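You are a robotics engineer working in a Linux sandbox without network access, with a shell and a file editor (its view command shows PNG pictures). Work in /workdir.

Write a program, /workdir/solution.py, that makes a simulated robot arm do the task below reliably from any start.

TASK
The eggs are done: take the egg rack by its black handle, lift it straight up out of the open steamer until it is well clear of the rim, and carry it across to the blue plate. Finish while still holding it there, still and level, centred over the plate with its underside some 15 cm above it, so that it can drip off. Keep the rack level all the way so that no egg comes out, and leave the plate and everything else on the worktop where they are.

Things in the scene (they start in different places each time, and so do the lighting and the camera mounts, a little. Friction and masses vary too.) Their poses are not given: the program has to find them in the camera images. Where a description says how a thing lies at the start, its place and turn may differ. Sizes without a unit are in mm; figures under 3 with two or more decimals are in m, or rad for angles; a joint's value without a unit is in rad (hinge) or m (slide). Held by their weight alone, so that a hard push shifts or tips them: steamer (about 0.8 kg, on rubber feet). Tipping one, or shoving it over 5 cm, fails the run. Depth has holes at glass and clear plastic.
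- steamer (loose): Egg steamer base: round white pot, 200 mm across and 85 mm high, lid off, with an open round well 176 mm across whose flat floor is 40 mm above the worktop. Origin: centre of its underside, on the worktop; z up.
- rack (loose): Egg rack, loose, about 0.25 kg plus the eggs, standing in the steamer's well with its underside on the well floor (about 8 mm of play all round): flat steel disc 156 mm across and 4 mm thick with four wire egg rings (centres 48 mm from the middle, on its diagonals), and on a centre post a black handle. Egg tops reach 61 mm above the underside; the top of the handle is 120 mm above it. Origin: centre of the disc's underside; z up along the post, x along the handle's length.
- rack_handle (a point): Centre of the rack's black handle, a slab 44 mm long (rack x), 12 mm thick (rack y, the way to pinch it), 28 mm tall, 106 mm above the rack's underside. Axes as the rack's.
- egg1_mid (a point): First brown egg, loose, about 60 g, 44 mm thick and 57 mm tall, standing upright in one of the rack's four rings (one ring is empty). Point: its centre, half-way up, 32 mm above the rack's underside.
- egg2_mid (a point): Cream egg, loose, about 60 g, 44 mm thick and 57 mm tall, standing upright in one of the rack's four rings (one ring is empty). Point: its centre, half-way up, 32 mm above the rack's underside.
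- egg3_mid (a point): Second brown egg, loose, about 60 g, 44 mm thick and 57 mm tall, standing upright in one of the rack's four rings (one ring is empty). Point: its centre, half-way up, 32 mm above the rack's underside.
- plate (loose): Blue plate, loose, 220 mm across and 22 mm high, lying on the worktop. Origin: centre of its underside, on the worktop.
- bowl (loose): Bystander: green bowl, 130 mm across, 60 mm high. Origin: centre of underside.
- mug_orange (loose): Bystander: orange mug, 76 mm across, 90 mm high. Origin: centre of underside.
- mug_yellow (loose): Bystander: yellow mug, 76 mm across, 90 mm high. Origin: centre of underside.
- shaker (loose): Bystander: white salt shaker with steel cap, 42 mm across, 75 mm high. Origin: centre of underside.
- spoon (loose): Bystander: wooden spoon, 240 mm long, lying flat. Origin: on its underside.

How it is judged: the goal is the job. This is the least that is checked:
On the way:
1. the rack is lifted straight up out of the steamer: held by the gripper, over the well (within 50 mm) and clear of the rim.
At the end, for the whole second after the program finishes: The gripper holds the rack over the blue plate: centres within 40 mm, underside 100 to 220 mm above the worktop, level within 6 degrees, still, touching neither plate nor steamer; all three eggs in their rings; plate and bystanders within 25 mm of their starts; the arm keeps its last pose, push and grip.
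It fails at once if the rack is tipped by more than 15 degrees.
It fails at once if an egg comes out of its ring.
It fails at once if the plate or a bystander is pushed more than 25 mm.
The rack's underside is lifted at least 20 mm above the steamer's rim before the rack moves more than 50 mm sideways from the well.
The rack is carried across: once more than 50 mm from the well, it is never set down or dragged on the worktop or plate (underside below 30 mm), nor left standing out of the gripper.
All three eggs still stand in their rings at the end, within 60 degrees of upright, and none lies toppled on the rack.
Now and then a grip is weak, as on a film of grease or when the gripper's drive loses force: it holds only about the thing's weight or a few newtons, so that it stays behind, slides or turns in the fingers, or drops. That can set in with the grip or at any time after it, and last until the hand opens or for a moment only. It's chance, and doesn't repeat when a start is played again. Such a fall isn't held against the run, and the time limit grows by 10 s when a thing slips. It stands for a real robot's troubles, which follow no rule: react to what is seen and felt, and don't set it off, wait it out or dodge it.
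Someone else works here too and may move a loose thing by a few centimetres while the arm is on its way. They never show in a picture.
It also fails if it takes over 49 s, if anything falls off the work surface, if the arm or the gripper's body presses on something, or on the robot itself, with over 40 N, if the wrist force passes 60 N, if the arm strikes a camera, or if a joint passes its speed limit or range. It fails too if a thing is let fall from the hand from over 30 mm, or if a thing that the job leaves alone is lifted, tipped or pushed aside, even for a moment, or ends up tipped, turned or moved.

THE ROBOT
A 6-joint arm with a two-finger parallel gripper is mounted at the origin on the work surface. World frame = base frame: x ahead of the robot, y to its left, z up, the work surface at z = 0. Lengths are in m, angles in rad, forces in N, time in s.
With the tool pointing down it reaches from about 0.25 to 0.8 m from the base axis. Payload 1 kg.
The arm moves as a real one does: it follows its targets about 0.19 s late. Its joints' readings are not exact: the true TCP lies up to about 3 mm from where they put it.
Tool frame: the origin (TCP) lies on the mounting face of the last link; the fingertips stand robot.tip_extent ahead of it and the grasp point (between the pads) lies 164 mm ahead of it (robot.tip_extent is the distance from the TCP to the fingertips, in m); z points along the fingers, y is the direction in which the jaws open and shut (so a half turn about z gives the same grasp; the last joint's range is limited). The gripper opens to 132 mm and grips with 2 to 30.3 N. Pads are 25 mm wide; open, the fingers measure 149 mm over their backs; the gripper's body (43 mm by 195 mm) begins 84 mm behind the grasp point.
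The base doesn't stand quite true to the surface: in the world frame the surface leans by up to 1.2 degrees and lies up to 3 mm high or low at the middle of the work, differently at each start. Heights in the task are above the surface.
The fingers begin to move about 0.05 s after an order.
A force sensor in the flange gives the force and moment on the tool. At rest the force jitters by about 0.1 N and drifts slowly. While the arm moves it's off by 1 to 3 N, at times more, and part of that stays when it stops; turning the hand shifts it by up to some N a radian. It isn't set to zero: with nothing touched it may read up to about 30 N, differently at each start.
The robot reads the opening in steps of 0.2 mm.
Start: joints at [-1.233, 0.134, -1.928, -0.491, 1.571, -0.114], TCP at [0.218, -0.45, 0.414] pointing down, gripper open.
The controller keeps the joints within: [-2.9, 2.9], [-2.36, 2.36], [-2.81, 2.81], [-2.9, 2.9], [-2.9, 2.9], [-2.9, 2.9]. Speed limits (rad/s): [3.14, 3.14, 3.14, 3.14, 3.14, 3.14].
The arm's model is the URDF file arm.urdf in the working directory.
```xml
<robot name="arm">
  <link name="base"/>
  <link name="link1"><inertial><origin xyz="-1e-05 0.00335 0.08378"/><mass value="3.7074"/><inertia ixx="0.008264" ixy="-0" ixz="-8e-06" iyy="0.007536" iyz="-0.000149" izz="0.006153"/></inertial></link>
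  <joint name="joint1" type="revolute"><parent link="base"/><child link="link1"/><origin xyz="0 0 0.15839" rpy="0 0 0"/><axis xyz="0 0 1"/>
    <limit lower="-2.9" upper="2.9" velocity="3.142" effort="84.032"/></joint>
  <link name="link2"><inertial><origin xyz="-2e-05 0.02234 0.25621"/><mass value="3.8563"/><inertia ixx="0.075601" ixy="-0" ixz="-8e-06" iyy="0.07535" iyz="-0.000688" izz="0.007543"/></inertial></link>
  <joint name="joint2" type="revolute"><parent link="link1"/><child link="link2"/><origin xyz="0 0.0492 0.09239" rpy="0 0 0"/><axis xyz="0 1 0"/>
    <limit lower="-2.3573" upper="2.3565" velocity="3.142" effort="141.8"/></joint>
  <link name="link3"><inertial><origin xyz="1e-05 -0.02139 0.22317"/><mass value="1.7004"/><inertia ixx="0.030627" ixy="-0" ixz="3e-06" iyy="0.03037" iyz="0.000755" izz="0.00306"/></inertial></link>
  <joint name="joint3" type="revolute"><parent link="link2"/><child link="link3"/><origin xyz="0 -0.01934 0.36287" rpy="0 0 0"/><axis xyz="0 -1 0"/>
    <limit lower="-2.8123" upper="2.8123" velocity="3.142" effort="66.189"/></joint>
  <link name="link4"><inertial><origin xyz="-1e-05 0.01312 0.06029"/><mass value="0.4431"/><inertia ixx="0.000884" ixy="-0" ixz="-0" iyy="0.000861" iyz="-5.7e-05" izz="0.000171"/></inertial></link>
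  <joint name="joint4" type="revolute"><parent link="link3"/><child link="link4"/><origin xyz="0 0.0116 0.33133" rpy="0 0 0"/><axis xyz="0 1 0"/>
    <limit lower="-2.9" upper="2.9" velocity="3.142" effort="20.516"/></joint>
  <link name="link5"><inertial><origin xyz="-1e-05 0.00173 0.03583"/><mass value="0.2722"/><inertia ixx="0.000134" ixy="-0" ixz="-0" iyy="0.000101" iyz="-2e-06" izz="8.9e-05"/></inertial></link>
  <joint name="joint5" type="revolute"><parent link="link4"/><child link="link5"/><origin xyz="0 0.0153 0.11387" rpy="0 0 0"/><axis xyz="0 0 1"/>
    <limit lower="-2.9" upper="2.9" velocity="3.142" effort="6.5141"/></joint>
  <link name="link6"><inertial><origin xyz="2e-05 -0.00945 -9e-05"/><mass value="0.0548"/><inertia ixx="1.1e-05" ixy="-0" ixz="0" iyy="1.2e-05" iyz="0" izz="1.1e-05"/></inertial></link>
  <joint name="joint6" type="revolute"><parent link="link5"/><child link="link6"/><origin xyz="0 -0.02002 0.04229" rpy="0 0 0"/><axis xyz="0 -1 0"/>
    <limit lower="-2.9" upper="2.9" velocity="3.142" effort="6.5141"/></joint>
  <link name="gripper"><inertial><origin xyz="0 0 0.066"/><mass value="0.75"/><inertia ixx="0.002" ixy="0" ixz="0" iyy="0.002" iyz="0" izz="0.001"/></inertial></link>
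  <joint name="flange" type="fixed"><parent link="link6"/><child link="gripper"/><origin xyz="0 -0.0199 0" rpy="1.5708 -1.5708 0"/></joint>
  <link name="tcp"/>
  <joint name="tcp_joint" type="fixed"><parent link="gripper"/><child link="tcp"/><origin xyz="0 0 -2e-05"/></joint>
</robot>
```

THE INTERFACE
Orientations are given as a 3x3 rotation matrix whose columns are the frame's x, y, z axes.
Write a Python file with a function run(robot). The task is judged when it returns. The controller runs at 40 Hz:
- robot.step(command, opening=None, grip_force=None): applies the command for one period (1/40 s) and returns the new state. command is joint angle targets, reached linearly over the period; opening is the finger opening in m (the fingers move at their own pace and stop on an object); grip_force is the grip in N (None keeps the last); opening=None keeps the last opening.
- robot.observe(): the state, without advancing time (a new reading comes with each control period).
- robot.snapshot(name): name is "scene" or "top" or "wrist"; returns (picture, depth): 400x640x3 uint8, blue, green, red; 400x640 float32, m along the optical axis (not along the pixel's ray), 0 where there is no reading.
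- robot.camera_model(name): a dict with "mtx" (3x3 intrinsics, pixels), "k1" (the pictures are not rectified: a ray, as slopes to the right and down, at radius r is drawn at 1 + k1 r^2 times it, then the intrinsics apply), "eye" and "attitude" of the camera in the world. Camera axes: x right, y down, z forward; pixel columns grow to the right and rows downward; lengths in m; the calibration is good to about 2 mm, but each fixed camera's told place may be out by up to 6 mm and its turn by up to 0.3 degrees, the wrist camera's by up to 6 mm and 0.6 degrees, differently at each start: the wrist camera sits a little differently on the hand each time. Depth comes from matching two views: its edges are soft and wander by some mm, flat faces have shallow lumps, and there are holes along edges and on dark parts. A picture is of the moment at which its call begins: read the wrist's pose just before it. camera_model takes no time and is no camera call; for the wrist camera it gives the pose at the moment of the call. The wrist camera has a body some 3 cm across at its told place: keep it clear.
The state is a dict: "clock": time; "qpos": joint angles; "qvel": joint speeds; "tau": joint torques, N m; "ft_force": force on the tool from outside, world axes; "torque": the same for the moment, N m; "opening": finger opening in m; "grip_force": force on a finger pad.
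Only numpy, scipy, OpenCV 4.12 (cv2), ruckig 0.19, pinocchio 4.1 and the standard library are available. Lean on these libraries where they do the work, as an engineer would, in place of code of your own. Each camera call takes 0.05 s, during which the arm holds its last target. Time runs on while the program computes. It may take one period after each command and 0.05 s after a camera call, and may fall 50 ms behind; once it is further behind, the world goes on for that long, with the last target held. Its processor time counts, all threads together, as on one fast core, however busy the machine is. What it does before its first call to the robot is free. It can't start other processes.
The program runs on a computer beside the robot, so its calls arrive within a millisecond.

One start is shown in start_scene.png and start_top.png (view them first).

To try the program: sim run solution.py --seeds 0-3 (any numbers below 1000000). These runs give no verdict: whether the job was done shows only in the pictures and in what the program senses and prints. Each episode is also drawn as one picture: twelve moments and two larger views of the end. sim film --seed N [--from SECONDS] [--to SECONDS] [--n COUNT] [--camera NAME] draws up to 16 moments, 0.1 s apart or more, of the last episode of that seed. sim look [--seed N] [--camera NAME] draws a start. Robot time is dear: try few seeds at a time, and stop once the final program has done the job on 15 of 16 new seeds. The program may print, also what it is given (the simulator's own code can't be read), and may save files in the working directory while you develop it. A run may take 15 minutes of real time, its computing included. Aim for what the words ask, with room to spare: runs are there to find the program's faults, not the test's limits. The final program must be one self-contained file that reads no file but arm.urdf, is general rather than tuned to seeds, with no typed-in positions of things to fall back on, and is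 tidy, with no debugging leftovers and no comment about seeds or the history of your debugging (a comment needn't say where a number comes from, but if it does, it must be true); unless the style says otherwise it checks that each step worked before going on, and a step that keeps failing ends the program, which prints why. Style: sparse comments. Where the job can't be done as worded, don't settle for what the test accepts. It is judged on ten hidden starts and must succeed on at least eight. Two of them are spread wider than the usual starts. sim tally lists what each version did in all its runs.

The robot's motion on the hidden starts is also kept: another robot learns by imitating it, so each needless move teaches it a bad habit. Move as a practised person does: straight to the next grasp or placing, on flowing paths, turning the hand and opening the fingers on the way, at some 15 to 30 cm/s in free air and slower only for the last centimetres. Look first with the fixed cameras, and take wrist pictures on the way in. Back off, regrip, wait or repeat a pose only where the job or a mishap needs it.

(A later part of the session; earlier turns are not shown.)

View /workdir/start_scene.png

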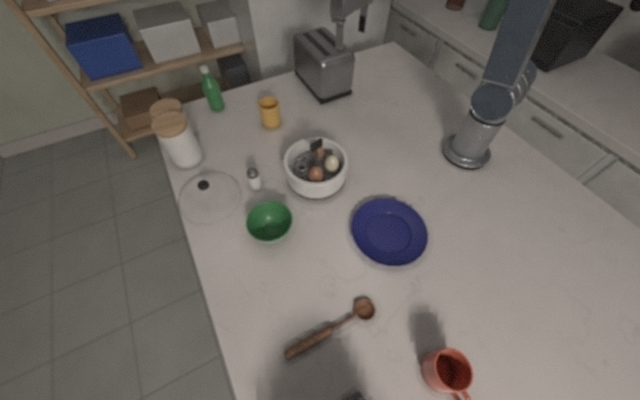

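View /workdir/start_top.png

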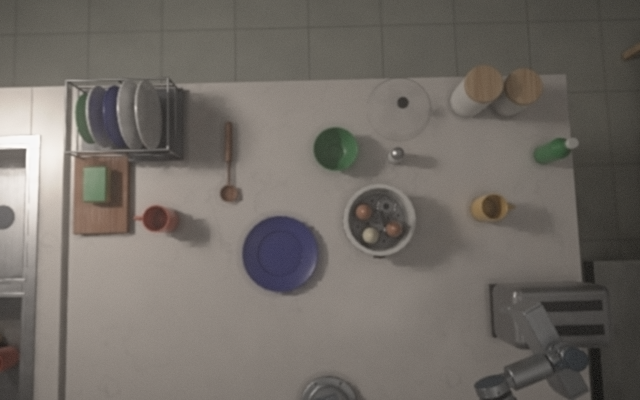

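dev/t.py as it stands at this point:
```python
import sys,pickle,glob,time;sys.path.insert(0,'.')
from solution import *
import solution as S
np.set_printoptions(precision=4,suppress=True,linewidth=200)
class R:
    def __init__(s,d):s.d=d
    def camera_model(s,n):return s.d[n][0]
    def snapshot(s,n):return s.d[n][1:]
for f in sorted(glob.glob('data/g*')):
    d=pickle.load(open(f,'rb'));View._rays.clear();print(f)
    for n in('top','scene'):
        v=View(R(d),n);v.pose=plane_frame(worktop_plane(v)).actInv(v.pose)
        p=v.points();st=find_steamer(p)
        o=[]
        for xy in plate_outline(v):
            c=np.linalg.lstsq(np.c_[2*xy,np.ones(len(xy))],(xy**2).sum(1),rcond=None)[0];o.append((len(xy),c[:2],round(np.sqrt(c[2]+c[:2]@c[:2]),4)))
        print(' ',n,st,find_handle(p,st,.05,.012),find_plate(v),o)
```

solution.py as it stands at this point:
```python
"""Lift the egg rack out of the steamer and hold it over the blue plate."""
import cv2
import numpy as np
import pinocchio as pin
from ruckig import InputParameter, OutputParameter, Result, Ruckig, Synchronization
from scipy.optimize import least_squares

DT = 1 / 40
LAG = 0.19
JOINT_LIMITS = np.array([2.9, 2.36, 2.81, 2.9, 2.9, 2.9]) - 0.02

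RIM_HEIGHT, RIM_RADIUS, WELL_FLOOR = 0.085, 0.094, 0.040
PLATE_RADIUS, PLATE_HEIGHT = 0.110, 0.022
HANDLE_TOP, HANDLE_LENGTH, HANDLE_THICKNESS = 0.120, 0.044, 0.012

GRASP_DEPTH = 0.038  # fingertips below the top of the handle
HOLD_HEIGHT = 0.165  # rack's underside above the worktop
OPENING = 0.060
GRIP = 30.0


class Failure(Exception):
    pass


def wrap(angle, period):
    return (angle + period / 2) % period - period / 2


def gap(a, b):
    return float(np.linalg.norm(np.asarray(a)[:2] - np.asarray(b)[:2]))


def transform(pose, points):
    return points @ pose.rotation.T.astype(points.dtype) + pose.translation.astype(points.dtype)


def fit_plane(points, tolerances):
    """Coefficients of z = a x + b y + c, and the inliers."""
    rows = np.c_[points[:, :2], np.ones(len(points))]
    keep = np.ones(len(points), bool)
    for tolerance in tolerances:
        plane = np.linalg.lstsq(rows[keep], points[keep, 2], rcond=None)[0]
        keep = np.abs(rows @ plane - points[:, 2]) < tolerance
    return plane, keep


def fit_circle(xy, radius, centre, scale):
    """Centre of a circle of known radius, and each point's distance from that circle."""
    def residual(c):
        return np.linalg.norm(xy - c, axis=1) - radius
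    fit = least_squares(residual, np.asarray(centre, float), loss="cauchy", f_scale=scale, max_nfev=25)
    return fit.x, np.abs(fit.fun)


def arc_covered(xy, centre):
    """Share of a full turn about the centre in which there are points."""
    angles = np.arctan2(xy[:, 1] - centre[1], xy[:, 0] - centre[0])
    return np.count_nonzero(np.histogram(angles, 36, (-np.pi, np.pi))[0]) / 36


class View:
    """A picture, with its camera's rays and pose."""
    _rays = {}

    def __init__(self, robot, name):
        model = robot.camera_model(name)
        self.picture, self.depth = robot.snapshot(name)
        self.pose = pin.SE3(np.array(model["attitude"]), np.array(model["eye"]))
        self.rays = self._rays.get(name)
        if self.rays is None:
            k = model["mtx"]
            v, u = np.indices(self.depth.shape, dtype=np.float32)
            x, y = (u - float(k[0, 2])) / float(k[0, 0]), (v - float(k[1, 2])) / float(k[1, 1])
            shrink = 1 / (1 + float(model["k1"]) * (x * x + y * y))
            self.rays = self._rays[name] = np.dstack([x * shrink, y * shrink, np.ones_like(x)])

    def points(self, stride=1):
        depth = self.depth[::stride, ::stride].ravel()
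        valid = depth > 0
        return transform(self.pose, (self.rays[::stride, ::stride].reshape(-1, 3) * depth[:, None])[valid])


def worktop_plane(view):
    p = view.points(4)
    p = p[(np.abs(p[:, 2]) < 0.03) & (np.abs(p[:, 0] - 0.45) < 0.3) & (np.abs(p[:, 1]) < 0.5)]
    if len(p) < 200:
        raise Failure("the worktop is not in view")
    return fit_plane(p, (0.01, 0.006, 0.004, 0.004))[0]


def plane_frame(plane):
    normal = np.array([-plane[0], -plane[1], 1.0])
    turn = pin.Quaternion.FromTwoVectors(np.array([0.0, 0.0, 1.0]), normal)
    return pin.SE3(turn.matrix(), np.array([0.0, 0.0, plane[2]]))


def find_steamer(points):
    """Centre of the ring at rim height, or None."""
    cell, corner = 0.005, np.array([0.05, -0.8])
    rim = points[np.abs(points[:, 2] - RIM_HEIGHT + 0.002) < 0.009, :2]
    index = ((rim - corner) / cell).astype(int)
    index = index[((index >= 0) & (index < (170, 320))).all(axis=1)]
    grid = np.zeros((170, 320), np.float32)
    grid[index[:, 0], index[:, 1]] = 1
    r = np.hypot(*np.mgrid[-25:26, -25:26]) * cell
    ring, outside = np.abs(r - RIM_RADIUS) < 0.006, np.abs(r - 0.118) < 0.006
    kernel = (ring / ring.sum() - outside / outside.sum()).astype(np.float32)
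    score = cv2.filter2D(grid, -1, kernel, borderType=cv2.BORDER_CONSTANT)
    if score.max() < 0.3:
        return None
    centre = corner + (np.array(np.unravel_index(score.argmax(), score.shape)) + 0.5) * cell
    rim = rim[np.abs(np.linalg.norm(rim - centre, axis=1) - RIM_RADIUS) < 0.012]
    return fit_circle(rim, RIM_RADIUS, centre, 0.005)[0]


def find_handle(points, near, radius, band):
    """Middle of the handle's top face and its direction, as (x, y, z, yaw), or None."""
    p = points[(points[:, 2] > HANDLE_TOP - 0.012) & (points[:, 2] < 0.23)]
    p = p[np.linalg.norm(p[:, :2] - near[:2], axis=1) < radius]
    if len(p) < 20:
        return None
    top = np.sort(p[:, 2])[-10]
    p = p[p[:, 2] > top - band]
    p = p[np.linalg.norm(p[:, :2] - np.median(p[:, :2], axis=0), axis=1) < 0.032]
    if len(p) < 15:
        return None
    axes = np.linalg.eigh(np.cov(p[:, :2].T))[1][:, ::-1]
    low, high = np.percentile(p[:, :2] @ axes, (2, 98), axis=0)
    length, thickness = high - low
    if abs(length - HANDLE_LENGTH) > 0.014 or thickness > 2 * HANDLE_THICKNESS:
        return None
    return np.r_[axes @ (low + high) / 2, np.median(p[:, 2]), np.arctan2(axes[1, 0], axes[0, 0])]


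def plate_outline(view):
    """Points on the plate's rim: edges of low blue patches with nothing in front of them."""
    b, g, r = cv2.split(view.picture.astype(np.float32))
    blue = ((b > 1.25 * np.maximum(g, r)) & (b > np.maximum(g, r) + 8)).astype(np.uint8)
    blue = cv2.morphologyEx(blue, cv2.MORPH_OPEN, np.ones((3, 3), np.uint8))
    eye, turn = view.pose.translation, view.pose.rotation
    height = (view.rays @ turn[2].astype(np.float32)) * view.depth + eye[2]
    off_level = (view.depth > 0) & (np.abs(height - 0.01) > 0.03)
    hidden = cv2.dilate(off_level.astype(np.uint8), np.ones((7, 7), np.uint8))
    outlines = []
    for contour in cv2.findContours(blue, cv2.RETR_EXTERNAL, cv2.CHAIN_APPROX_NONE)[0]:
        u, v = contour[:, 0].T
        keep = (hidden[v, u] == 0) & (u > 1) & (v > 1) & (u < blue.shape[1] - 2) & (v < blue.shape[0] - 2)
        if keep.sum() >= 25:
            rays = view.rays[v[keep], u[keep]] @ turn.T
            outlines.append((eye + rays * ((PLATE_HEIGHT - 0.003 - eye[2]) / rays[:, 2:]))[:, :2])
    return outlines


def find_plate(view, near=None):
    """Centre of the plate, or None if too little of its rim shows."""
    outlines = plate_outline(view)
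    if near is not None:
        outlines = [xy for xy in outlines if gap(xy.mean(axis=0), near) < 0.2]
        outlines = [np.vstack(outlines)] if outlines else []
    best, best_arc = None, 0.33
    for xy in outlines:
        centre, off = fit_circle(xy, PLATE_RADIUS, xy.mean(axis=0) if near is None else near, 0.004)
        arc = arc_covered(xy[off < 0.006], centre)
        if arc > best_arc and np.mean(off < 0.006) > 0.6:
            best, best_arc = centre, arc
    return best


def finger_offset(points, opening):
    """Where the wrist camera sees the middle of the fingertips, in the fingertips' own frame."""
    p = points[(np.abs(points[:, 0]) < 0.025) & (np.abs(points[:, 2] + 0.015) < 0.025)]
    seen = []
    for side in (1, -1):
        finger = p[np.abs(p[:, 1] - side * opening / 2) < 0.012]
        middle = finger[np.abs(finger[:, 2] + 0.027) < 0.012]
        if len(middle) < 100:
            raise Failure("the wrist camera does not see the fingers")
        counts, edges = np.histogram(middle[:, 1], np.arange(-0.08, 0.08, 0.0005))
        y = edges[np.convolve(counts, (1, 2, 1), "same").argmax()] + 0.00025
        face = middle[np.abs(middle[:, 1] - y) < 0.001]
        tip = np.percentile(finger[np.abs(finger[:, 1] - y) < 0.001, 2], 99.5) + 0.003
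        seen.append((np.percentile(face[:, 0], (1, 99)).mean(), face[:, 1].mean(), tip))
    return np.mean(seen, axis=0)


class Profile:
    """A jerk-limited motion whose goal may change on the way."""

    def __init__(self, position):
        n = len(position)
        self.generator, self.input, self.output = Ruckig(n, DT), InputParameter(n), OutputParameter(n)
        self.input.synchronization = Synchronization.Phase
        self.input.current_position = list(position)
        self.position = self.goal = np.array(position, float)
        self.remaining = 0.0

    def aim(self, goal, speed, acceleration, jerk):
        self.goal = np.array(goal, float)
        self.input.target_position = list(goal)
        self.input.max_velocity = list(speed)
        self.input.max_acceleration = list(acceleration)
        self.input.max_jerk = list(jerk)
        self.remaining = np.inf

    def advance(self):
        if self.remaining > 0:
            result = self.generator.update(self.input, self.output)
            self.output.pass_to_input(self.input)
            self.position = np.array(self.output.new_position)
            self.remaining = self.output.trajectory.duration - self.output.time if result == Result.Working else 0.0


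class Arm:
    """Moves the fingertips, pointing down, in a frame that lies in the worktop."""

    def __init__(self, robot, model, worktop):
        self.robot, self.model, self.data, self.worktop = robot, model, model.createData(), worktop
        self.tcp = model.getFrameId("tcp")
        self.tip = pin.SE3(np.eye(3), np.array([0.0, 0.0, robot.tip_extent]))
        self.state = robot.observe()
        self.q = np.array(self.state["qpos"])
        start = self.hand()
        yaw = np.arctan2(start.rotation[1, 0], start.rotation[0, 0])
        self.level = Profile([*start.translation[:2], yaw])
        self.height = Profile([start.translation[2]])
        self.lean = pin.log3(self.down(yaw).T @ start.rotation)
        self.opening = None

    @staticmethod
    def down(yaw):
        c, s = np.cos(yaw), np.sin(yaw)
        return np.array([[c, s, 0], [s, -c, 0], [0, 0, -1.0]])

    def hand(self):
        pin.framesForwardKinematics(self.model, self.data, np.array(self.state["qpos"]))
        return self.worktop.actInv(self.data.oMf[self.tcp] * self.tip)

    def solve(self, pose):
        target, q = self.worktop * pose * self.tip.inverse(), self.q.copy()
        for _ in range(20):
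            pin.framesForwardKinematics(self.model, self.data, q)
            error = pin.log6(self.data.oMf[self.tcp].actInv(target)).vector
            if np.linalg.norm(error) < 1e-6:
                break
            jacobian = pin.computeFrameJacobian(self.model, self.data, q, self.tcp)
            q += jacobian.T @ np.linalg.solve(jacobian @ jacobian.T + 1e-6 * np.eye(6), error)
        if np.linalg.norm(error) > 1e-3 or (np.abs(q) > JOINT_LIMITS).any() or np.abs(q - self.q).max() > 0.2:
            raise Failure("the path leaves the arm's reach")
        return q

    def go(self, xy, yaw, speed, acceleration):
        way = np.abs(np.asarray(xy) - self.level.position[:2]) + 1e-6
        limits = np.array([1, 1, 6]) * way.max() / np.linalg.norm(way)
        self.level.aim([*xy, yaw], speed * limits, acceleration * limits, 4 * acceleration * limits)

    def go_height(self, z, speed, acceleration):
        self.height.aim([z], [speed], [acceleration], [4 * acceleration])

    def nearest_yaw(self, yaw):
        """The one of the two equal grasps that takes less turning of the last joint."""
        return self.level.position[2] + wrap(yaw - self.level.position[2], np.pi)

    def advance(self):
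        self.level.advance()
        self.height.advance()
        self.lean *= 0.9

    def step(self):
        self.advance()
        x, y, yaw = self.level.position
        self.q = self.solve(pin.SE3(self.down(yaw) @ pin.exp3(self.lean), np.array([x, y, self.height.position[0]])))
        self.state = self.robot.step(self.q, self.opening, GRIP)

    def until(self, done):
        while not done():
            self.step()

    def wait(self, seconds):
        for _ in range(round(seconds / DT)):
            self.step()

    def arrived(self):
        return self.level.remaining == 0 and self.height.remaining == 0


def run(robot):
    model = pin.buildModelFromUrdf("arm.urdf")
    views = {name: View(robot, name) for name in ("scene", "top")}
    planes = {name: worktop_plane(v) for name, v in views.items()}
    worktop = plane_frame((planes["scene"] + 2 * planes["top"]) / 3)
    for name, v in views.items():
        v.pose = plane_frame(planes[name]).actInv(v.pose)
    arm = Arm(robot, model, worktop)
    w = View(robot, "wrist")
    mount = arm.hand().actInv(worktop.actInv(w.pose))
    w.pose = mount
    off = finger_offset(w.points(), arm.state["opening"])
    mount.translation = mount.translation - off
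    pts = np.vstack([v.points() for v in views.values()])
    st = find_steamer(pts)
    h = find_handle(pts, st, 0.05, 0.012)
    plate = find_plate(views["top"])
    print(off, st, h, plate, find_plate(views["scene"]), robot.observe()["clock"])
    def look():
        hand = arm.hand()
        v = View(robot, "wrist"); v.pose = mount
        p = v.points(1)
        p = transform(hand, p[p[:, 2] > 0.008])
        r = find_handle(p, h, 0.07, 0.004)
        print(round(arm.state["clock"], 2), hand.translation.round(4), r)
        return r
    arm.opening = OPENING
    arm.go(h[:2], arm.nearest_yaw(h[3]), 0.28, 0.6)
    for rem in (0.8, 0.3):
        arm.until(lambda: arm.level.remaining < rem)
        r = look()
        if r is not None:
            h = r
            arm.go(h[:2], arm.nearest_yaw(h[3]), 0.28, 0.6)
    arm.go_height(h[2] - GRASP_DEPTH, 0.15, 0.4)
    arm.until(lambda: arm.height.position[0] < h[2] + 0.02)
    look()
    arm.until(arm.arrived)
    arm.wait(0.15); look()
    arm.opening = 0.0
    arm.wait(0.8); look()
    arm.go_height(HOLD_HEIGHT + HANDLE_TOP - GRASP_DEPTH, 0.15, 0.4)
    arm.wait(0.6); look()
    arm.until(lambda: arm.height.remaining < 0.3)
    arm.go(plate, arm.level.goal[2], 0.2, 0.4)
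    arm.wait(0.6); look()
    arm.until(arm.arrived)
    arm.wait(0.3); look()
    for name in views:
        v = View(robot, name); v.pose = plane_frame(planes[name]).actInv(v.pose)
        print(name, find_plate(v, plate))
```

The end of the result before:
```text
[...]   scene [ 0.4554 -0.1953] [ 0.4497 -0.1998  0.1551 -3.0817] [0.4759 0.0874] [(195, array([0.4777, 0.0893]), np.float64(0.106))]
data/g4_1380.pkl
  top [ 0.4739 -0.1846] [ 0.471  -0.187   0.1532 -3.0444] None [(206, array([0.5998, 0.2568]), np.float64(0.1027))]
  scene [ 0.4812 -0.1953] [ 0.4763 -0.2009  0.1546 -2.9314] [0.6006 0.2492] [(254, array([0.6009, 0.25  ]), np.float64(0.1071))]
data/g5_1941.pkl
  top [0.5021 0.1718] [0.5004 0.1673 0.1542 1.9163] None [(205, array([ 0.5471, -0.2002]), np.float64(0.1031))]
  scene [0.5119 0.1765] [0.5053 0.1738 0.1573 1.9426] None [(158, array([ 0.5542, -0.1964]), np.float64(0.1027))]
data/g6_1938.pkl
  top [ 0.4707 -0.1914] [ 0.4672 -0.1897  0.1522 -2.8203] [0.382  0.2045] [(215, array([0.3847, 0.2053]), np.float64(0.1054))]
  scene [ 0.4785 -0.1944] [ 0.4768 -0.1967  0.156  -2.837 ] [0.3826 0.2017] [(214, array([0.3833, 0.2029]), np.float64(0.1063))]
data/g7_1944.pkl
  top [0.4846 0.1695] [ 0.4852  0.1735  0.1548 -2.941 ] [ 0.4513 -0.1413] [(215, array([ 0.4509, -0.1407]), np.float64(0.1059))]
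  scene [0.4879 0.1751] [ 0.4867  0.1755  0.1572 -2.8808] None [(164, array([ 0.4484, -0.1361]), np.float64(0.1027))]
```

```bash
cd /workdir; cat > solution.py <<'E'
"""Lift the egg rack out of the steamer and hold it level over the blue plate.

Positions are in a frame that lies in the worktop. The hand's frame has its origin
between the fingertips, z along the fingers and y along the jaws.
"""
from typing import NamedTuple

import cv2
import numpy as np
import pinocchio as pin
from ruckig import InputParameter, OutputParameter, Result, Ruckig, Synchronization
from scipy.optimize import least_squares

DT = 1 / 40
LAG = 0.19
JOINT_LIMITS = np.array([2.9, 2.36, 2.81, 2.9, 2.9, 2.9]) - 0.02
UP = np.array([0.0, 0.0, 1.0])

RIM_HEIGHT, RIM_RADIUS, WELL_FLOOR = 0.085, 0.094, 0.040
PLATE_RADIUS, PLATE_HEIGHT = 0.110, 0.022
HANDLE_TOP, HANDLE_LENGTH, HANDLE_THICKNESS = 0.120, 0.044, 0.012
DISC_THICKNESS, RACK_MASS, EGG_MASS = 0.004, 0.25, 0.06
RINGS = 0.048 / np.sqrt(2) * np.array([(1, 1), (1, -1), (-1, 1), (-1, -1)])

GRASP_DEPTH = 0.038  # fingertips below the top of the handle
HOLD_HEIGHT = 0.165  # rack's underside above the worktop
OPENING, GRIP = 0.064, 30.0
ATTEMPTS = 4

# Speed, acceleration and jerk.
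FREE = (0.28, 0.6, 2.4)
VERTICAL = (0.17, 0.5, 2.0)
LADEN = (0.22, 0.45, 1.8)
GENTLE = (0.04, 0.5, 4.0)
BRAKE = (0.17, 1.5, 15.0)


class Failure(Exception):
    """The job cannot go on."""


class Slip(Exception):
    """The grip does not hold, and the rack has to be taken afresh."""


class Handle(NamedTuple):
    top: np.ndarray  # middle of the top face
    yaw: float
    axis: np.ndarray = UP  # along the post
    balance: np.ndarray = np.zeros(3)  # along the handle, to above the centre of mass


class Hold(NamedTuple):
    """The rack in the hand's frame."""
    base: np.ndarray  # centre of the underside
    axis: np.ndarray


def gap(a, b):
    return float(np.linalg.norm(np.asarray(a)[:2] - np.asarray(b)[:2]))


def angle(a, b):
    return float(np.degrees(np.arccos(np.clip(a @ b, -1, 1))))


def half_turn_near(yaw, reference):
    return reference + (yaw - reference + np.pi / 2) % np.pi - np.pi / 2


def turn_between(a, b):
    return pin.Quaternion.FromTwoVectors(a, b).matrix()


def pointing_down(yaw):
    c, s = np.cos(yaw), np.sin(yaw)
    return np.array([[c, s, 0], [s, -c, 0], [0, 0, -1.0]])


def transform(pose, points):
    return points @ pose.rotation.T.astype(points.dtype) + pose.translation.astype(points.dtype)


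def around(points, centre, radius):
    return points[np.hypot(points[:, 0] - centre[0], points[:, 1] - centre[1]) < radius]


def fit_plane(points, tolerances, keep):
    """Frame of the plane near the kept points, with its origin on the z axis; None if too few fit."""
    rows = np.c_[points[:, :2], np.ones(len(points))]
    for tolerance in tolerances:
        if keep.sum() < 100:
            return None
        a, b, c = plane = np.linalg.lstsq(rows[keep], points[keep, 2], rcond=None)[0]
        keep = np.abs(rows @ plane - points[:, 2]) < tolerance
    return pin.SE3(turn_between(UP, np.array([-a, -b, 1.0])), c * UP)


def fit_circle(xy, radius, centre):
    """Centre of a circle of about this radius, and each point's distance from the circle."""
    def residual(c):
        return np.linalg.norm(xy - c[:2], axis=1) - c[2]
    bounds = ([-np.inf, -np.inf, radius - 0.004], [np.inf, np.inf, radius + 0.002])
    fit = least_squares(residual, [*centre, radius], bounds=bounds, loss="cauchy", f_scale=0.004, max_nfev=25)
    return fit.x[:2], np.abs(fit.fun)


def arc_covered(xy, centre):
    """Share of a full turn about the centre in which there are points."""
    angles = np.arctan2(xy[:, 1] - centre[1], xy[:, 0] - centre[0])
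    return np.count_nonzero(np.histogram(angles, 36, (-np.pi, np.pi))[0]) / 36


def pixel_rays(model, shape):
    (fx, _, cx), (_, fy, cy), _ = model["mtx"]
    v, u = np.indices(shape)
    x, y = (u - cx) / fx, (v - cy) / fy
    shrink = 1 / (1 + model["k1"] * (x * x + y * y))
    return np.dstack([x * shrink, y * shrink, np.ones(shape)]).astype(np.float32)


class View(NamedTuple):
    picture: np.ndarray
    depth: np.ndarray
    rays: np.ndarray
    pose: pin.SE3

    def points(self, stride=1, max_jump=None):
        """The depth as points; max_jump drops those that are smeared across an edge."""
        valid = self.depth > 0
        if max_jump:
            box = np.ones((3, 3), np.uint8)
            nearest = cv2.erode(np.where(valid, self.depth, np.float32(9)), box)
            valid &= cv2.dilate(self.depth, box) - nearest < max_jump
        depth, rays, valid = (a[::stride, ::stride] for a in (self.depth, self.rays, valid))
        return transform(self.pose, (rays * depth[..., None]).reshape(-1, 3).compress(valid.ravel(), axis=0))


def find_worktop(view):
    p = view.points(4)
    p = p[(np.abs(p[:, 2]) < 0.03) & (np.abs(p[:, 0] - 0.45) < 0.3) & (np.abs(p[:, 1]) < 0.5)]
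    frame = fit_plane(p, (0.01, 0.006, 0.004, 0.004), np.ones(len(p), bool))
    if frame is None:
        raise Failure("the worktop is not in view")
    return frame


def find_steamer(points):
    """Centre of the ring at rim height, or None."""
    cell, corner, size = 0.005, np.array([-0.1, -0.9]), (210, 360)
    rim = points[np.abs(points[:, 2] - RIM_HEIGHT + 0.002) < 0.009, :2]
    index = ((rim - corner) / cell).astype(int)
    index = index[((index >= 0) & (index < size)).all(axis=1)]
    grid = np.zeros(size, np.float32)
    grid[index[:, 0], index[:, 1]] = 1
    r = np.hypot(*np.mgrid[-25:26, -25:26]) * cell
    ring, outside = np.abs(r - RIM_RADIUS) < 0.006, np.abs(r - 0.118) < 0.006
    kernel = (ring / ring.sum() - outside / outside.sum()).astype(np.float32)
    score = cv2.filter2D(grid, -1, kernel, borderType=cv2.BORDER_CONSTANT)
    if score.max() < 0.35:
        return None
    centre = corner + (np.array(np.unravel_index(score.argmax(), size)) + 0.5) * cell
    rim = rim[np.abs(np.linalg.norm(rim - centre, axis=1) - RIM_RADIUS) < 0.012]
    return fit_circle(rim[::1 + len(rim) // 600], RIM_RADIUS, centre)[0]


def find_handle(points, near, radius, band):
    """The raised patch of the handle's size nearest to a place, or None; band is the depth of its top layer."""
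    p = around(points[(points[:, 2] > HANDLE_TOP - 0.01) & (points[:, 2] < 0.225)], near, radius)
    index = ((p[:, :2] - near[:2] + radius) / 0.005).astype(int)
    grid = np.zeros((int(2 * radius / 0.005) + 2,) * 2, np.uint8)
    grid[index[:, 0], index[:, 1]] = 1
    labels = cv2.connectedComponents(grid)[1][index[:, 0], index[:, 1]]
    found = []
    for label in np.flatnonzero(np.bincount(labels) >= 20):
        patch = p[labels == label]
        patch = patch[patch[:, 2] > np.percentile(patch[:, 2], 90) - band]
        if len(patch) < 15:
            continue
        axes = np.linalg.eigh(np.cov(patch[:, :2].T))[1][:, ::-1]
        low, high = np.percentile(patch[:, :2] @ axes, (2, 98), axis=0)
        length, thickness = high - low
        if abs(length - HANDLE_LENGTH + 0.002) < 0.01 + band / 2 and thickness < 2 * HANDLE_THICKNESS:
            top = np.r_[axes @ (low + high) / 2, np.percentile(patch[:, 2], 70)]
            found.append(Handle(top, np.arctan2(axes[1, 0], axes[0, 0])))
    return min(found, key=lambda handle: gap(handle.top, near), default=None)


def find_disc(points):
    """Frame of the disc's upper face, from points in an upright frame near the rack's origin, or None."""
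    p = around(points[np.abs(points[:, 2]) < 0.045], (0, 0), 0.066)
    if len(p) < 300:
        return None
    p = p[::1 + len(p) // 3000]
    return fit_plane(p, (0.007, 0.004, 0.002, 0.0015, 0.0015), p[:, 2] < np.percentile(p[:, 2], 30) + 0.012)


def filled_rings(points):
    """Which rings hold an egg, from points in the rack's frame."""
    tops = points[(points[:, 2] > 0.04) & (points[:, 2] < 0.07)]
    return np.array([len(around(tops, ring, 0.018)) >= 15 for ring in RINGS])


def inspect_rack(points, handle):
    """The handle, with the rack's tilt and balance added from a close view."""
    frame = pin.SE3(pin.exp3(handle.yaw * UP), handle.top - HANDLE_TOP * UP)
    p = transform(frame.inverse(), around(points, handle.top, 0.1))
    disc = find_disc(p)
    axis = UP if disc is None else frame.rotation @ disc.rotation[:, 2]
    if angle(axis, UP) > 2.5:
        return handle._replace(axis=axis)
    eggs = RINGS[filled_rings(p)]
    shift = EGG_MASS * eggs[:, 0].sum() / (RACK_MASS + 3 * EGG_MASS) if len(eggs) == 3 else 0.0
    return handle._replace(balance=shift * frame.rotation[:, 0])


def plate_outlines(view):
    """Edges of low blue patches, where nothing stands in front of them, laid on the plane of the plate's rim."""
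    b, g, r = cv2.split(view.picture.astype(np.float32))
    blue = (b > 1.12 * np.maximum(g, r) + 3).astype(np.uint8)
    blue = cv2.morphologyEx(blue, cv2.MORPH_OPEN, np.ones((3, 3), np.uint8))
    eye, turn = view.pose.translation, view.pose.rotation
    height = (view.rays.reshape(-1, 3) @ turn[2].astype(np.float32)).reshape(blue.shape) * view.depth + float(eye[2])
    off_level = (view.depth > 0) & (np.abs(height - 0.01) > 0.03)
    hidden = cv2.dilate(off_level.astype(np.uint8), np.ones((9, 9), np.uint8))
    hidden[[0, -1]] = hidden[:, [0, -1]] = 1
    outlines = []
    for contour in cv2.findContours(blue, cv2.RETR_EXTERNAL, cv2.CHAIN_APPROX_NONE)[0]:
        u, v = contour[:, 0].T
        keep = hidden[v, u] == 0
        if keep.sum() >= 20:
            rays = view.rays[v[keep], u[keep]] @ turn.T
            outlines.append((eye + rays * ((PLATE_HEIGHT - 0.002 - eye[2]) / rays[:, 2:]))[:, :2])
    return outlines


def find_plate(view, near=None):
    """Centre of the plate, or None if too little of its rim shows."""
    outlines = plate_outlines(view)
    if near is not None:
        outlines = [xy for xy in outlines if gap(xy.mean(axis=0), near) < 0.2]
        outlines = [np.vstack(outlines)] if outlines else []
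    best, best_arc = None, 0.35
    for xy in outlines:
        centre, off = fit_circle(xy, PLATE_RADIUS - 0.001, xy.mean(axis=0) if near is None else near)
        arc = arc_covered(xy[off < 0.005], centre)
        if arc > best_arc and np.mean(off < 0.005) > 0.6:
            best, best_arc = centre, arc
    return best


def seen_fingertips(points, opening):
    """Where the wrist camera puts the hand's origin, from the inner faces of the open pads."""
    p = points[(np.abs(points[:, 0]) < 0.025) & (np.abs(points[:, 2] + 0.015) < 0.025)]
    seen = []
    for side in (1, -1):
        finger = p[np.abs(p[:, 1] - side * opening / 2) < 0.012]
        middle = finger[np.abs(finger[:, 2] + 0.027) < 0.012]
        if len(middle) < 100:
            raise Failure("the wrist camera does not see the fingers")
        counts, edges = np.histogram(middle[:, 1], np.arange(-0.08, 0.08, 0.0005))
        y = edges[np.convolve(counts, (1, 2, 1), "same").argmax()] + 0.00025
        face = middle[np.abs(middle[:, 1] - y) < 0.001]
        tip = np.percentile(finger[np.abs(finger[:, 1] - y) < 0.001, 2], 99.5) + 0.003
        seen.append((np.percentile(face[:, 0], (1, 99)).mean(), face[:, 1].mean(), tip))
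    return np.mean(seen, axis=0)


class Profile:
    """A jerk-limited motion whose goal may change on the way."""

    def __init__(self, position):
        n = len(position)
        self.generator, self.input, self.output = Ruckig(n, DT), InputParameter(n), OutputParameter(n)
        self.input.synchronization = Synchronization.Phase
        self.input.current_position = list(position)
        self.position = np.array(position, float)
        self.remaining = 0.0

    def aim(self, goal, pace, scale):
        self.input.target_position = list(goal)
        self.input.max_velocity, self.input.max_acceleration, self.input.max_jerk = np.outer(pace, scale).tolist()
        self.remaining = np.inf

    def stopping_place(self, pace):
        velocity = np.array(self.input.current_velocity)
        return self.position + velocity * (np.linalg.norm(velocity[:2]) / pace[1] + pace[1] / pace[2]) / 2

    def advance(self):
        if self.remaining > 0:
            result = self.generator.update(self.input, self.output)
            self.output.pass_to_input(self.input)
            self.position = np.array(self.output.new_position)
            self.remaining = self.output.trajectory.duration - self.output.time if result == Result.Working else 0.0


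class Arm:
    """Moves the hand by overlapping motions across, up and down, and of its lean from the vertical."""

    def __init__(self, robot, model, worktop):
        self.robot, self.model, self.data, self.worktop = robot, model, model.createData(), worktop
        self.tcp = model.getFrameId("tcp")
        self.tip = pin.SE3(np.eye(3), robot.tip_extent * UP)
        self.state = robot.observe()
        self.q = np.array(self.state["qpos"])
        self.opening = OPENING
        start = self.hand()
        yaw = np.arctan2(start.rotation[1, 0], start.rotation[0, 0])
        self.across = Profile([*start.translation[:2], yaw])
        self.height = Profile([start.translation[2]])
        self.lean = Profile(pin.log3(start.rotation @ pointing_down(yaw).T)[:2])

    @property
    def z(self):
        return self.height.position[0]

    def hand(self):
        pin.framesForwardKinematics(self.model, self.data, np.array(self.state["qpos"]))
        return self.worktop.actInv(self.data.oMf[self.tcp] * self.tip)

    def solve(self, pose):
        target, q = self.worktop * pose * self.tip.inverse(), self.q.copy()
        for _ in range(20):
            pin.framesForwardKinematics(self.model, self.data, q)
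            error = pin.log6(self.data.oMf[self.tcp].actInv(target)).vector
            if np.linalg.norm(error) < 1e-6:
                break
            jacobian = pin.computeFrameJacobian(self.model, self.data, q, self.tcp)
            q += jacobian.T @ np.linalg.solve(jacobian @ jacobian.T + 1e-6 * np.eye(6), error)
        if np.linalg.norm(error) > 1e-3 or (np.abs(q) > JOINT_LIMITS).any() or np.abs(q - self.q).max() > 0.15:
            raise Failure("the path leaves the arm's reach")
        return q

    def go_across(self, xy, yaw, pace):
        way = np.abs(xy[:2] - self.across.position[:2]) + 1e-6
        self.across.aim([*xy[:2], yaw], pace, np.array([1, 1, 5]) * way.max() / np.linalg.norm(way))

    def go_height(self, z, pace):
        self.height.aim([z], pace, [1])

    def go_lean(self, turn):
        self.lean.aim(pin.log3(turn)[:2], LADEN, [2, 2])

    def halt_height(self):
        self.go_height(self.height.stopping_place(BRAKE)[0], BRAKE)

    def advance(self):
        for profile in (self.across, self.height, self.lean):
            profile.advance()

    def step(self):
        self.advance()
        x, y, yaw = self.across.position
        turn = pin.exp3(np.r_[self.lean.position, 0]) @ pointing_down(yaw)
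        self.q = self.solve(pin.SE3(turn, np.array([x, y, self.z])))
        self.state = self.robot.step(self.q, self.opening, GRIP)

    def snapshot(self, name):
        """The hand's pose and a picture. The target stands for two periods, so it is led before and after."""
        self.advance()
        self.step()
        hand, shot = self.hand(), self.robot.snapshot(name)
        self.advance()
        return hand, shot

    def arrived(self):
        return self.across.remaining == self.height.remaining == self.lean.remaining == 0


class Job:
    def __init__(self, robot):
        model = pin.buildModelFromUrdf("arm.urdf")
        self.rays, views = {}, {}
        for name in ("top", "scene", "wrist"):
            camera = robot.camera_model(name)
            picture, depth = robot.snapshot(name)
            self.rays[name] = pixel_rays(camera, depth.shape)
            views[name] = View(picture, depth, self.rays[name], pin.SE3(camera["attitude"], camera["eye"]))
        wrist = views.pop("wrist")
        worktops = {name: find_worktop(view) for name, view in views.items()}
        self.mounts = {name: worktops[name].actInv(view.pose) for name, view in views.items()}
        self.arm = arm = Arm(robot, model, pin.SE3.Interpolate(worktops["top"], worktops["scene"], 0.3))

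        mount = arm.hand().actInv(arm.worktop.actInv(wrist.pose))
        offset = seen_fingertips(wrist._replace(pose=mount).points(), arm.state["opening"])
        self.mounts["wrist"] = pin.SE3(mount.rotation, mount.translation - offset)

        self.well = self.plate = self.handle = self.hold = None
        for name, view in views.items():
            self.survey(view._replace(pose=self.mounts[name]))
        if self.well is None or self.plate is None:
            raise Failure(f"the {'steamer' if self.well is None else 'blue plate'} is not in view")
        middle = self.well + self.plate
        self.bearing = np.arctan2(middle[1], middle[0])
        if self.handle is None:
            self.handle = Handle(np.r_[self.well, WELL_FLOOR + HANDLE_TOP], self.bearing)

    def survey(self, view):
        """Fill in what is not yet found."""
        if self.plate is None:
            self.plate = find_plate(view)
        if self.handle is None:
            points = view.points()
            well = find_steamer(points)
            if well is not None:
                self.well, self.handle = well, find_handle(points, well, 0.05, 0.012)

    def look(self, name):
        hand, shot = self.arm.snapshot(name)
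        pose = hand * self.mounts[name] if name == "wrist" else self.mounts[name]
        return hand, View(*shot, self.rays[name], pose)

    def until(self, done, alarm=lambda: False):
        """Move on until done; False if the alarm comes first."""
        while not done():
            self.arm.step()
            if alarm():
                return False
        return True

    def wait(self, seconds, alarm=lambda: False):
        end = self.arm.state["clock"] + seconds
        return self.until(lambda: self.arm.state["clock"] >= end, alarm)

    def bump_alarm(self, newtons):
        rest = self.arm.state["ft_force"][2]
        return lambda: self.arm.state["ft_force"][2] - rest > newtons

    def empty(self):
        return self.arm.state["opening"] < HANDLE_THICKNESS / 2

    def must_hold(self):
        if self.empty():
            raise Slip("the rack has left the fingers")

    # Taking the handle

    def sight_handle(self, radius=0.1):
        """Update the handle from the wrist camera; False if it is not seen."""
        hand, view = self.look("wrist")
        p = view._replace(pose=self.mounts["wrist"]).points(2, 0.012)
        fingers = (np.abs(p[:, 0]) < 0.02) & (np.abs(p[:, 1]) > self.arm.state["opening"] / 2 - 0.006)
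        p = transform(hand, p[(p[:, 2] > -0.055) & ~(fingers & (p[:, 2] < 0.008))])
        handle = find_handle(p, self.handle.top, radius, 0.005)
        if handle is not None:
            self.handle = inspect_rack(p, handle)
            if angle(self.handle.axis, UP) > 25:
                raise Failure("the rack lies tipped over")
        return handle is not None

    def grasp_point(self):
        return self.handle.top + self.handle.balance - GRASP_DEPTH * self.handle.axis

    def aim_at_handle(self):
        self.yaw = half_turn_near(self.handle.yaw, self.bearing)
        if abs(self.yaw - self.bearing) > 1.3:
            self.yaw = half_turn_near(self.yaw, self.arm.across.position[2])
        self.arm.go_across(self.grasp_point(), self.yaw, FREE)
        self.arm.go_lean(turn_between(UP, self.handle.axis))

    def clear_handle(self):
        """Stop or rise so that the fingertips are above the handle."""
        arm, top = self.arm, self.handle.top[2]
        arm.go_height(max(arm.height.stopping_place(BRAKE)[0], top + 0.025), BRAKE)
        self.until(lambda: arm.z > top + 0.015)

    def descend(self):
        """Come down around the handle, looking on the way; False if it is not where it was thought to be."""
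        arm, top = self.arm, self.handle.top[2]
        self.aim_at_handle()
        self.until(lambda: arm.across.remaining < 0.35 + max(arm.z - top, 0) / VERTICAL[0])
        arm.go_height(self.grasp_point()[2], VERTICAL)
        bump = self.bump_alarm(10)
        for gate in (top + 0.065, top + 0.032):
            if arm.z > gate:
                if not self.until(lambda: arm.z < gate, bump):
                    return False
                goal, yaw = self.grasp_point(), self.yaw
                self.sight_handle()
                self.aim_at_handle()
                if np.linalg.norm(goal - self.grasp_point()) > 0.016 or abs(yaw - self.yaw) > 0.35:
                    return False
                arm.go_height(self.grasp_point()[2], VERTICAL)
        return self.until(arm.arrived, bump)

    def reach(self):
        for _ in range(5):
            if self.descend() and self.wait(2 * DT) and self.sight_handle():
                error = self.arm.hand().actInv(self.grasp_point())
                twist = abs(half_turn_near(self.handle.yaw, self.yaw) - self.yaw)
                if (np.abs(error) < (0.005, 0.003, 0.007)).all() and twist < 0.08:
                    return
                if (np.abs(error) < (0.015, 0.015, 0.05)).all() and twist < 0.4:
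                    continue
            self.clear_handle()
            self.sight_handle()
        raise Failure("the fingers could not be brought around the handle")

    def grip(self):
        arm = self.arm
        hand = arm.hand()
        self.stand = self.handle.top - HANDLE_TOP * self.handle.axis
        self.hold = Hold(hand.actInv(self.stand), hand.rotation.T @ self.handle.axis)
        self.pivot = hand.actInv(self.handle.top - 0.014 * self.handle.axis)
        self.first_hold, self.departed = None, False
        arm.opening = 0.0
        self.wait(0.9, lambda: arm.state["grip_force"] > 0.7 * GRIP and arm.state["opening"] < 0.016)
        self.wait(2 * DT)
        if abs(arm.state["opening"] - HANDLE_THICKNESS) > 0.004:
            raise Slip("the fingers have not closed on the handle")
        if arm.state["grip_force"] < 0.5 * GRIP:
            raise Slip("the grip is weak")

    # Holding the rack

    def sight_hold(self):
        """Update the hold from the wrist camera. Returns the view, and whether the rack has moved in the fingers."""
        _, view = self.look("wrist")
        before = self.hold
        frame = pin.SE3(turn_between(-UP, before.axis) @ pointing_down(0), before.base)
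        points = view._replace(pose=frame.actInv(self.mounts["wrist"])).points(2, 0.012)
        disc = find_disc(points)
        if disc is None:
            self.must_hold()
            raise Slip("the rack is not seen under the hand")
        self.eggs = filled_rings(points).sum()
        disc = frame * disc
        axis = disc.rotation[:, 2]
        self.hold = Hold(self.pivot + axis * ((disc.translation - self.pivot) @ axis - DISC_THICKNESS), axis)
        slack = 1 if self.first_hold else 2.5
        self.first_hold = self.first_hold or self.hold
        return view, self.hold.base[2] - before.base[2] > 0.0015 * slack or angle(axis, before.axis) > 1.5 * slack

    def levelling(self):
        """The lean of the hand that makes the rack level."""
        axis = pointing_down(self.yaw) @ self.hold.axis
        return turn_between(axis, UP) if angle(axis, UP) > 2 else np.eye(3)

    def fingertips_for(self, xy, z):
        """Where the fingertips are when the rack is level with its underside at this place."""
        return np.r_[xy[:2], z] - self.levelling() @ pointing_down(self.yaw) @ self.hold.base

    def bring(self, xy):
        goal = self.fingertips_for(xy, HOLD_HEIGHT)
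        self.arm.go_lean(self.levelling())
        self.arm.go_across(goal, self.yaw, LADEN)
        self.arm.go_height(goal[2], VERTICAL)

    def lift(self):
        arm, start = self.arm, self.arm.z
        arm.go_height(HOLD_HEIGHT + self.hold.base[2], VERTICAL)
        for gate in (start + 0.03, RIM_HEIGHT + 0.04 + self.hold.base[2]):
            self.until(lambda: arm.z > gate, self.must_hold)
            view, slipped = self.sight_hold()
            if slipped:
                raise Slip("the rack slides in the fingers as it is lifted")
        self.sight_plate(view)

    def sight_plate(self, view):
        plate = find_plate(view, self.plate)
        if plate is not None:
            self.plate = plate
        return plate is not None

    def carry(self):
        arm, sliding = self.arm, False
        self.departed = True
        self.bring(self.plate)
        deadline = arm.state["clock"] + 10
        while arm.state["clock"] < deadline:
            self.wait(0.2 if sliding else 0.65, lambda: self.must_hold() or (arm.arrived() and not sliding))
            there = arm.arrived()
            if there:
                self.wait(LAG, self.must_hold)
            goal, was_sliding = self.fingertips_for(self.plate, HOLD_HEIGHT), sliding
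            view, sliding = self.sight_hold()
            if (sliding and was_sliding) or self.hold.base[2] - self.first_hold.base[2] > 0.02:
                raise Slip("the rack keeps sliding in the fingers")
            if not self.sight_plate(view) and there:
                any(self.sight_plate(self.look(name)[1]) for name in ("top", "scene"))
            hand = arm.hand()
            if there and not sliding and gap(hand.act(self.hold.base), self.plate) < 0.015 \
                    and angle(hand.rotation @ self.hold.axis, UP) < 3.5:
                self.must_hold()
                if self.eggs < 3:
                    raise Failure("the rack is over the plate, but not all three eggs are seen in their rings")
                return
            if there or sliding or gap(goal, self.fingertips_for(self.plate, HOLD_HEIGHT)) > 0.002:
                self.bring(self.plate)
        raise Failure("the rack does not come to rest level over the plate")

    # After a slip

    def put_back(self):
        """Stand the rack where it was lifted from or, once it has been carried off, in the steamer."""
        arm = self.arm
        if self.departed:
            self.stand = np.r_[self.well, WELL_FLOOR]
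            self.bring(self.stand)
            self.until(lambda: arm.across.remaining < 0.8, self.must_hold)
            well = find_steamer(self.sight_hold()[0].points(2, 0.012))
            if well is not None:
                self.stand[:2] = well
            self.bring(self.stand)
            self.until(lambda: arm.across.remaining < 0.1, self.must_hold)
        for clearance, pace in ((0.015, VERTICAL), (0.0, GENTLE)):
            goal = self.stand[2] + self.hold.base[2] + clearance
            if min(arm.hand().translation[2], arm.z) < goal + 0.004:
                continue
            arm.go_height(goal, pace if self.departed or not clearance else BRAKE)
            bump = self.bump_alarm(12)
            if not self.until(lambda: arm.height.remaining < 0.1, lambda: self.must_hold() or bump()):
                arm.go_height(arm.hand().translation[2], BRAKE)
                break
            if clearance:
                self.sight_hold()
        self.wait(LAG)

    def recover(self):
        arm = self.arm
        arm.halt_height()
        try:
            self.must_hold()
            if arm.hand().translation[2] - self.hold.base[2] > self.stand[2] + 0.005:
                self.put_back()
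        except Slip as slip:
            print(f"While putting it back: {slip}.")
            if not self.empty():
                raise Failure("the rack is out of sight and cannot be put down safely")
            arm.halt_height()
        below = arm.hand().translation
        arm.go_across(arm.across.stopping_place(FREE), self.yaw, FREE)
        arm.opening = OPENING
        self.wait(1.0, lambda: arm.state["opening"] > OPENING - 0.004)
        self.handle = Handle(below, self.yaw)
        if self.sight_handle(0.15):
            return
        arm.go_height(HOLD_HEIGHT + HANDLE_TOP, VERTICAL)
        self.until(lambda: arm.height.remaining == 0)
        arm.go_across(below, self.yaw, FREE)
        self.until(arm.arrived)
        if not self.sight_handle(0.25):
            raise Failure("the rack is not found standing after the slip")

    def perform(self):
        for attempt in range(1, ATTEMPTS + 1):
            self.reach()
            try:
                self.grip()
                self.lift()
                self.carry()
                return
            except Slip as slip:
                print(f"Attempt {attempt}: {slip}.")
                self.recover()
        raise Failure(f"the grip did not hold in {ATTEMPTS} attempts")


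def run(robot):
    try:
        Job(robot).perform()
        print("The rack is held level over the plate.")
    except Failure as failure:
        print(f"Stopped: {failure}.")
E
cat >> dev/tail.py <<'E'

def _trace(name, show):
    f = getattr(Job, name)
    def g(self, *a, **k):
        t = time.process_time()
        r = f(self, *a, **k)
        print('%.2f %s'%(self.arm.state['clock'], name), show(self, r), '%dms'%((time.process_time()-t)*1e3))
        return r
    setattr(Job, name, g)
_trace('__init__', lambda s,r:(s.well,s.plate,s.handle.top,round(s.handle.yaw,2)))
_trace('sight_handle', lambda s,r:'%s top %s yaw %.3f tilt %.1f bal %s err %s'%(r,s.handle.top,s.handle.yaw%np.pi,angle(s.handle.axis,UP),s.handle.balance[:2],s.arm.hand().actInv(s.grasp_point())))
_trace('sight_hold', lambda s,r:'%s base %s tilt %.1f eggs %d rack %s wt %.1f g %.1f'%(r[1],s.hold.base,angle(s.hold.axis,-UP),s.eggs,s.arm.hand().act(s.hold.base),angle(s.arm.hand().rotation@s.hold.axis,UP),s.arm.state['grip_force']))
_trace('sight_plate', lambda s,r:'%s %s'%(r,s.plate))
E
sed -i 's/View._rays.clear();//; s/v=View(R(d),n);v.pose=.*/m=d[n][0];v=View(*d[n][1:],pixel_rays(m,(400,640)),pin.SE3(m["attitude"],m["eye"]));v=v._replace(pose=find_worktop(v).actInv(v.pose))/; s/plate_outline(/plate_outlines(/; s/find_handle(p,st,.05,.012)/find_handle(p,st,.05,.012)[:2]/' dev/t.py; python3 dev/t.py
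```

```text
data/g0_1234.pkl
  top [0.5209 0.1681] (array([0.5258, 0.1681, 0.1563]), np.float64(-2.8501498223347514)) [ 0.4582 -0.1603] [(215, array([ 0.4582, -0.1603]), np.float64(0.1069))]
  scene [0.5162 0.1679] (array([0.5187, 0.1672, 0.1595]), np.float64(-2.8377277926910383)) [ 0.4501 -0.1618] [(157, array([ 0.4501, -0.1618]), np.float64(0.1049))]
data/g1_1387.pkl
  top [ 0.4678 -0.209 ] (array([ 0.4717, -0.2093,  0.1559]), np.float64(2.454065390559335)) [0.5171 0.2178] [(208, array([0.5171, 0.2196]), np.float64(0.1053))]
  scene [ 0.4749 -0.2072] (array([ 0.4733, -0.214 ,  0.1557]), np.float64(2.3662644661736767)) [0.5175 0.2187] [(221, array([0.5175, 0.2187]), np.float64(0.1065))]
data/g2_1383.pkl
  top [0.4788 0.171 ] (array([0.4805, 0.1742, 0.1555]), np.float64(2.4868520330585846)) [ 0.5408 -0.1031] [(212, array([ 0.5408, -0.103 ]), np.float64(0.1072))]
  scene [0.4726 0.1751] (array([0.4711, 0.1738, 0.1585]), np.float64(2.5840781136352415)) [ 0.5314 -0.1014] [(170, array([ 0.5313, -0.1011]), np.float64(0.1066))]
data/g3_1384.pkl
  top [ 0.4506 -0.1997] (array([ 0.4503, -0.1983,  0.1557]), np.float64(3.0827952693863785)) [0.4781 0.0851] [(213, array([0.4781, 0.0858]), np.float64(0.1066))]
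  scene [ 0.4556 -0.1945] (array([ 0.4497, -0.1997,  0.1575]), np.float64(-3.0977698425399303)) [0.478  0.0896] [(198, array([0.478 , 0.0896]), np.float64(0.1074))]
data/g4_1380.pkl
  top [ 0.4737 -0.1851] (array([ 0.471 , -0.187 ,  0.1555]), np.float64(-3.044374797493035)) [0.5958 0.2572] [(209, array([0.5979, 0.2567]), np.float64(0.105))]
  scene [ 0.4814 -0.1949] (array([ 0.4752, -0.2008,  0.1568]), np.float64(-2.8970737413702943)) [0.601  0.2498] [(257, array([0.601 , 0.2498]), np.float64(0.1082))]
data/g5_1941.pkl
  top [0.5023 0.1715] (array([0.5004, 0.1673, 0.1558]), np.float64(1.9162589861107249)) [ 0.5473 -0.2006] [(208, array([ 0.5473, -0.2006]), np.float64(0.1053))]
  scene [0.5121 0.1768] (array([0.5049, 0.1737, 0.1588]), np.float64(1.9190789873138856)) [ 0.5544 -0.196 ] [(161, array([ 0.5544, -0.1959]), np.float64(0.1048))]
data/g6_1938.pkl
  top [ 0.4711 -0.1918] (array([ 0.4672, -0.1897,  0.1557]), np.float64(-2.820328076306814)) [0.3835 0.2045] [(220, array([0.3841, 0.2047]), np.float64(0.1071))]
  scene [ 0.4787 -0.194 ] (array([ 0.4768, -0.1967,  0.1577]), np.float64(-2.8370068445174708)) [0.3836 0.2028] [(216, array([0.3836, 0.2027]), np.float64(0.1076))]
data/g7_1944.pkl
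  top [0.4846 0.1695] (array([0.4853, 0.1732, 0.1569]), np.float64(-2.9684697034112886)) [ 0.451  -0.1412] [(217, array([ 0.451 , -0.1412]), np.float64(0.1074))]
  scene [0.4881 0.1756] (array([0.4867, 0.1754, 0.1589]), np.float64(-2.8728122210031084)) [ 0.4487 -0.1356] [(167, array([ 0.4487, -0.1356]), np.float64(0.1044))]
```

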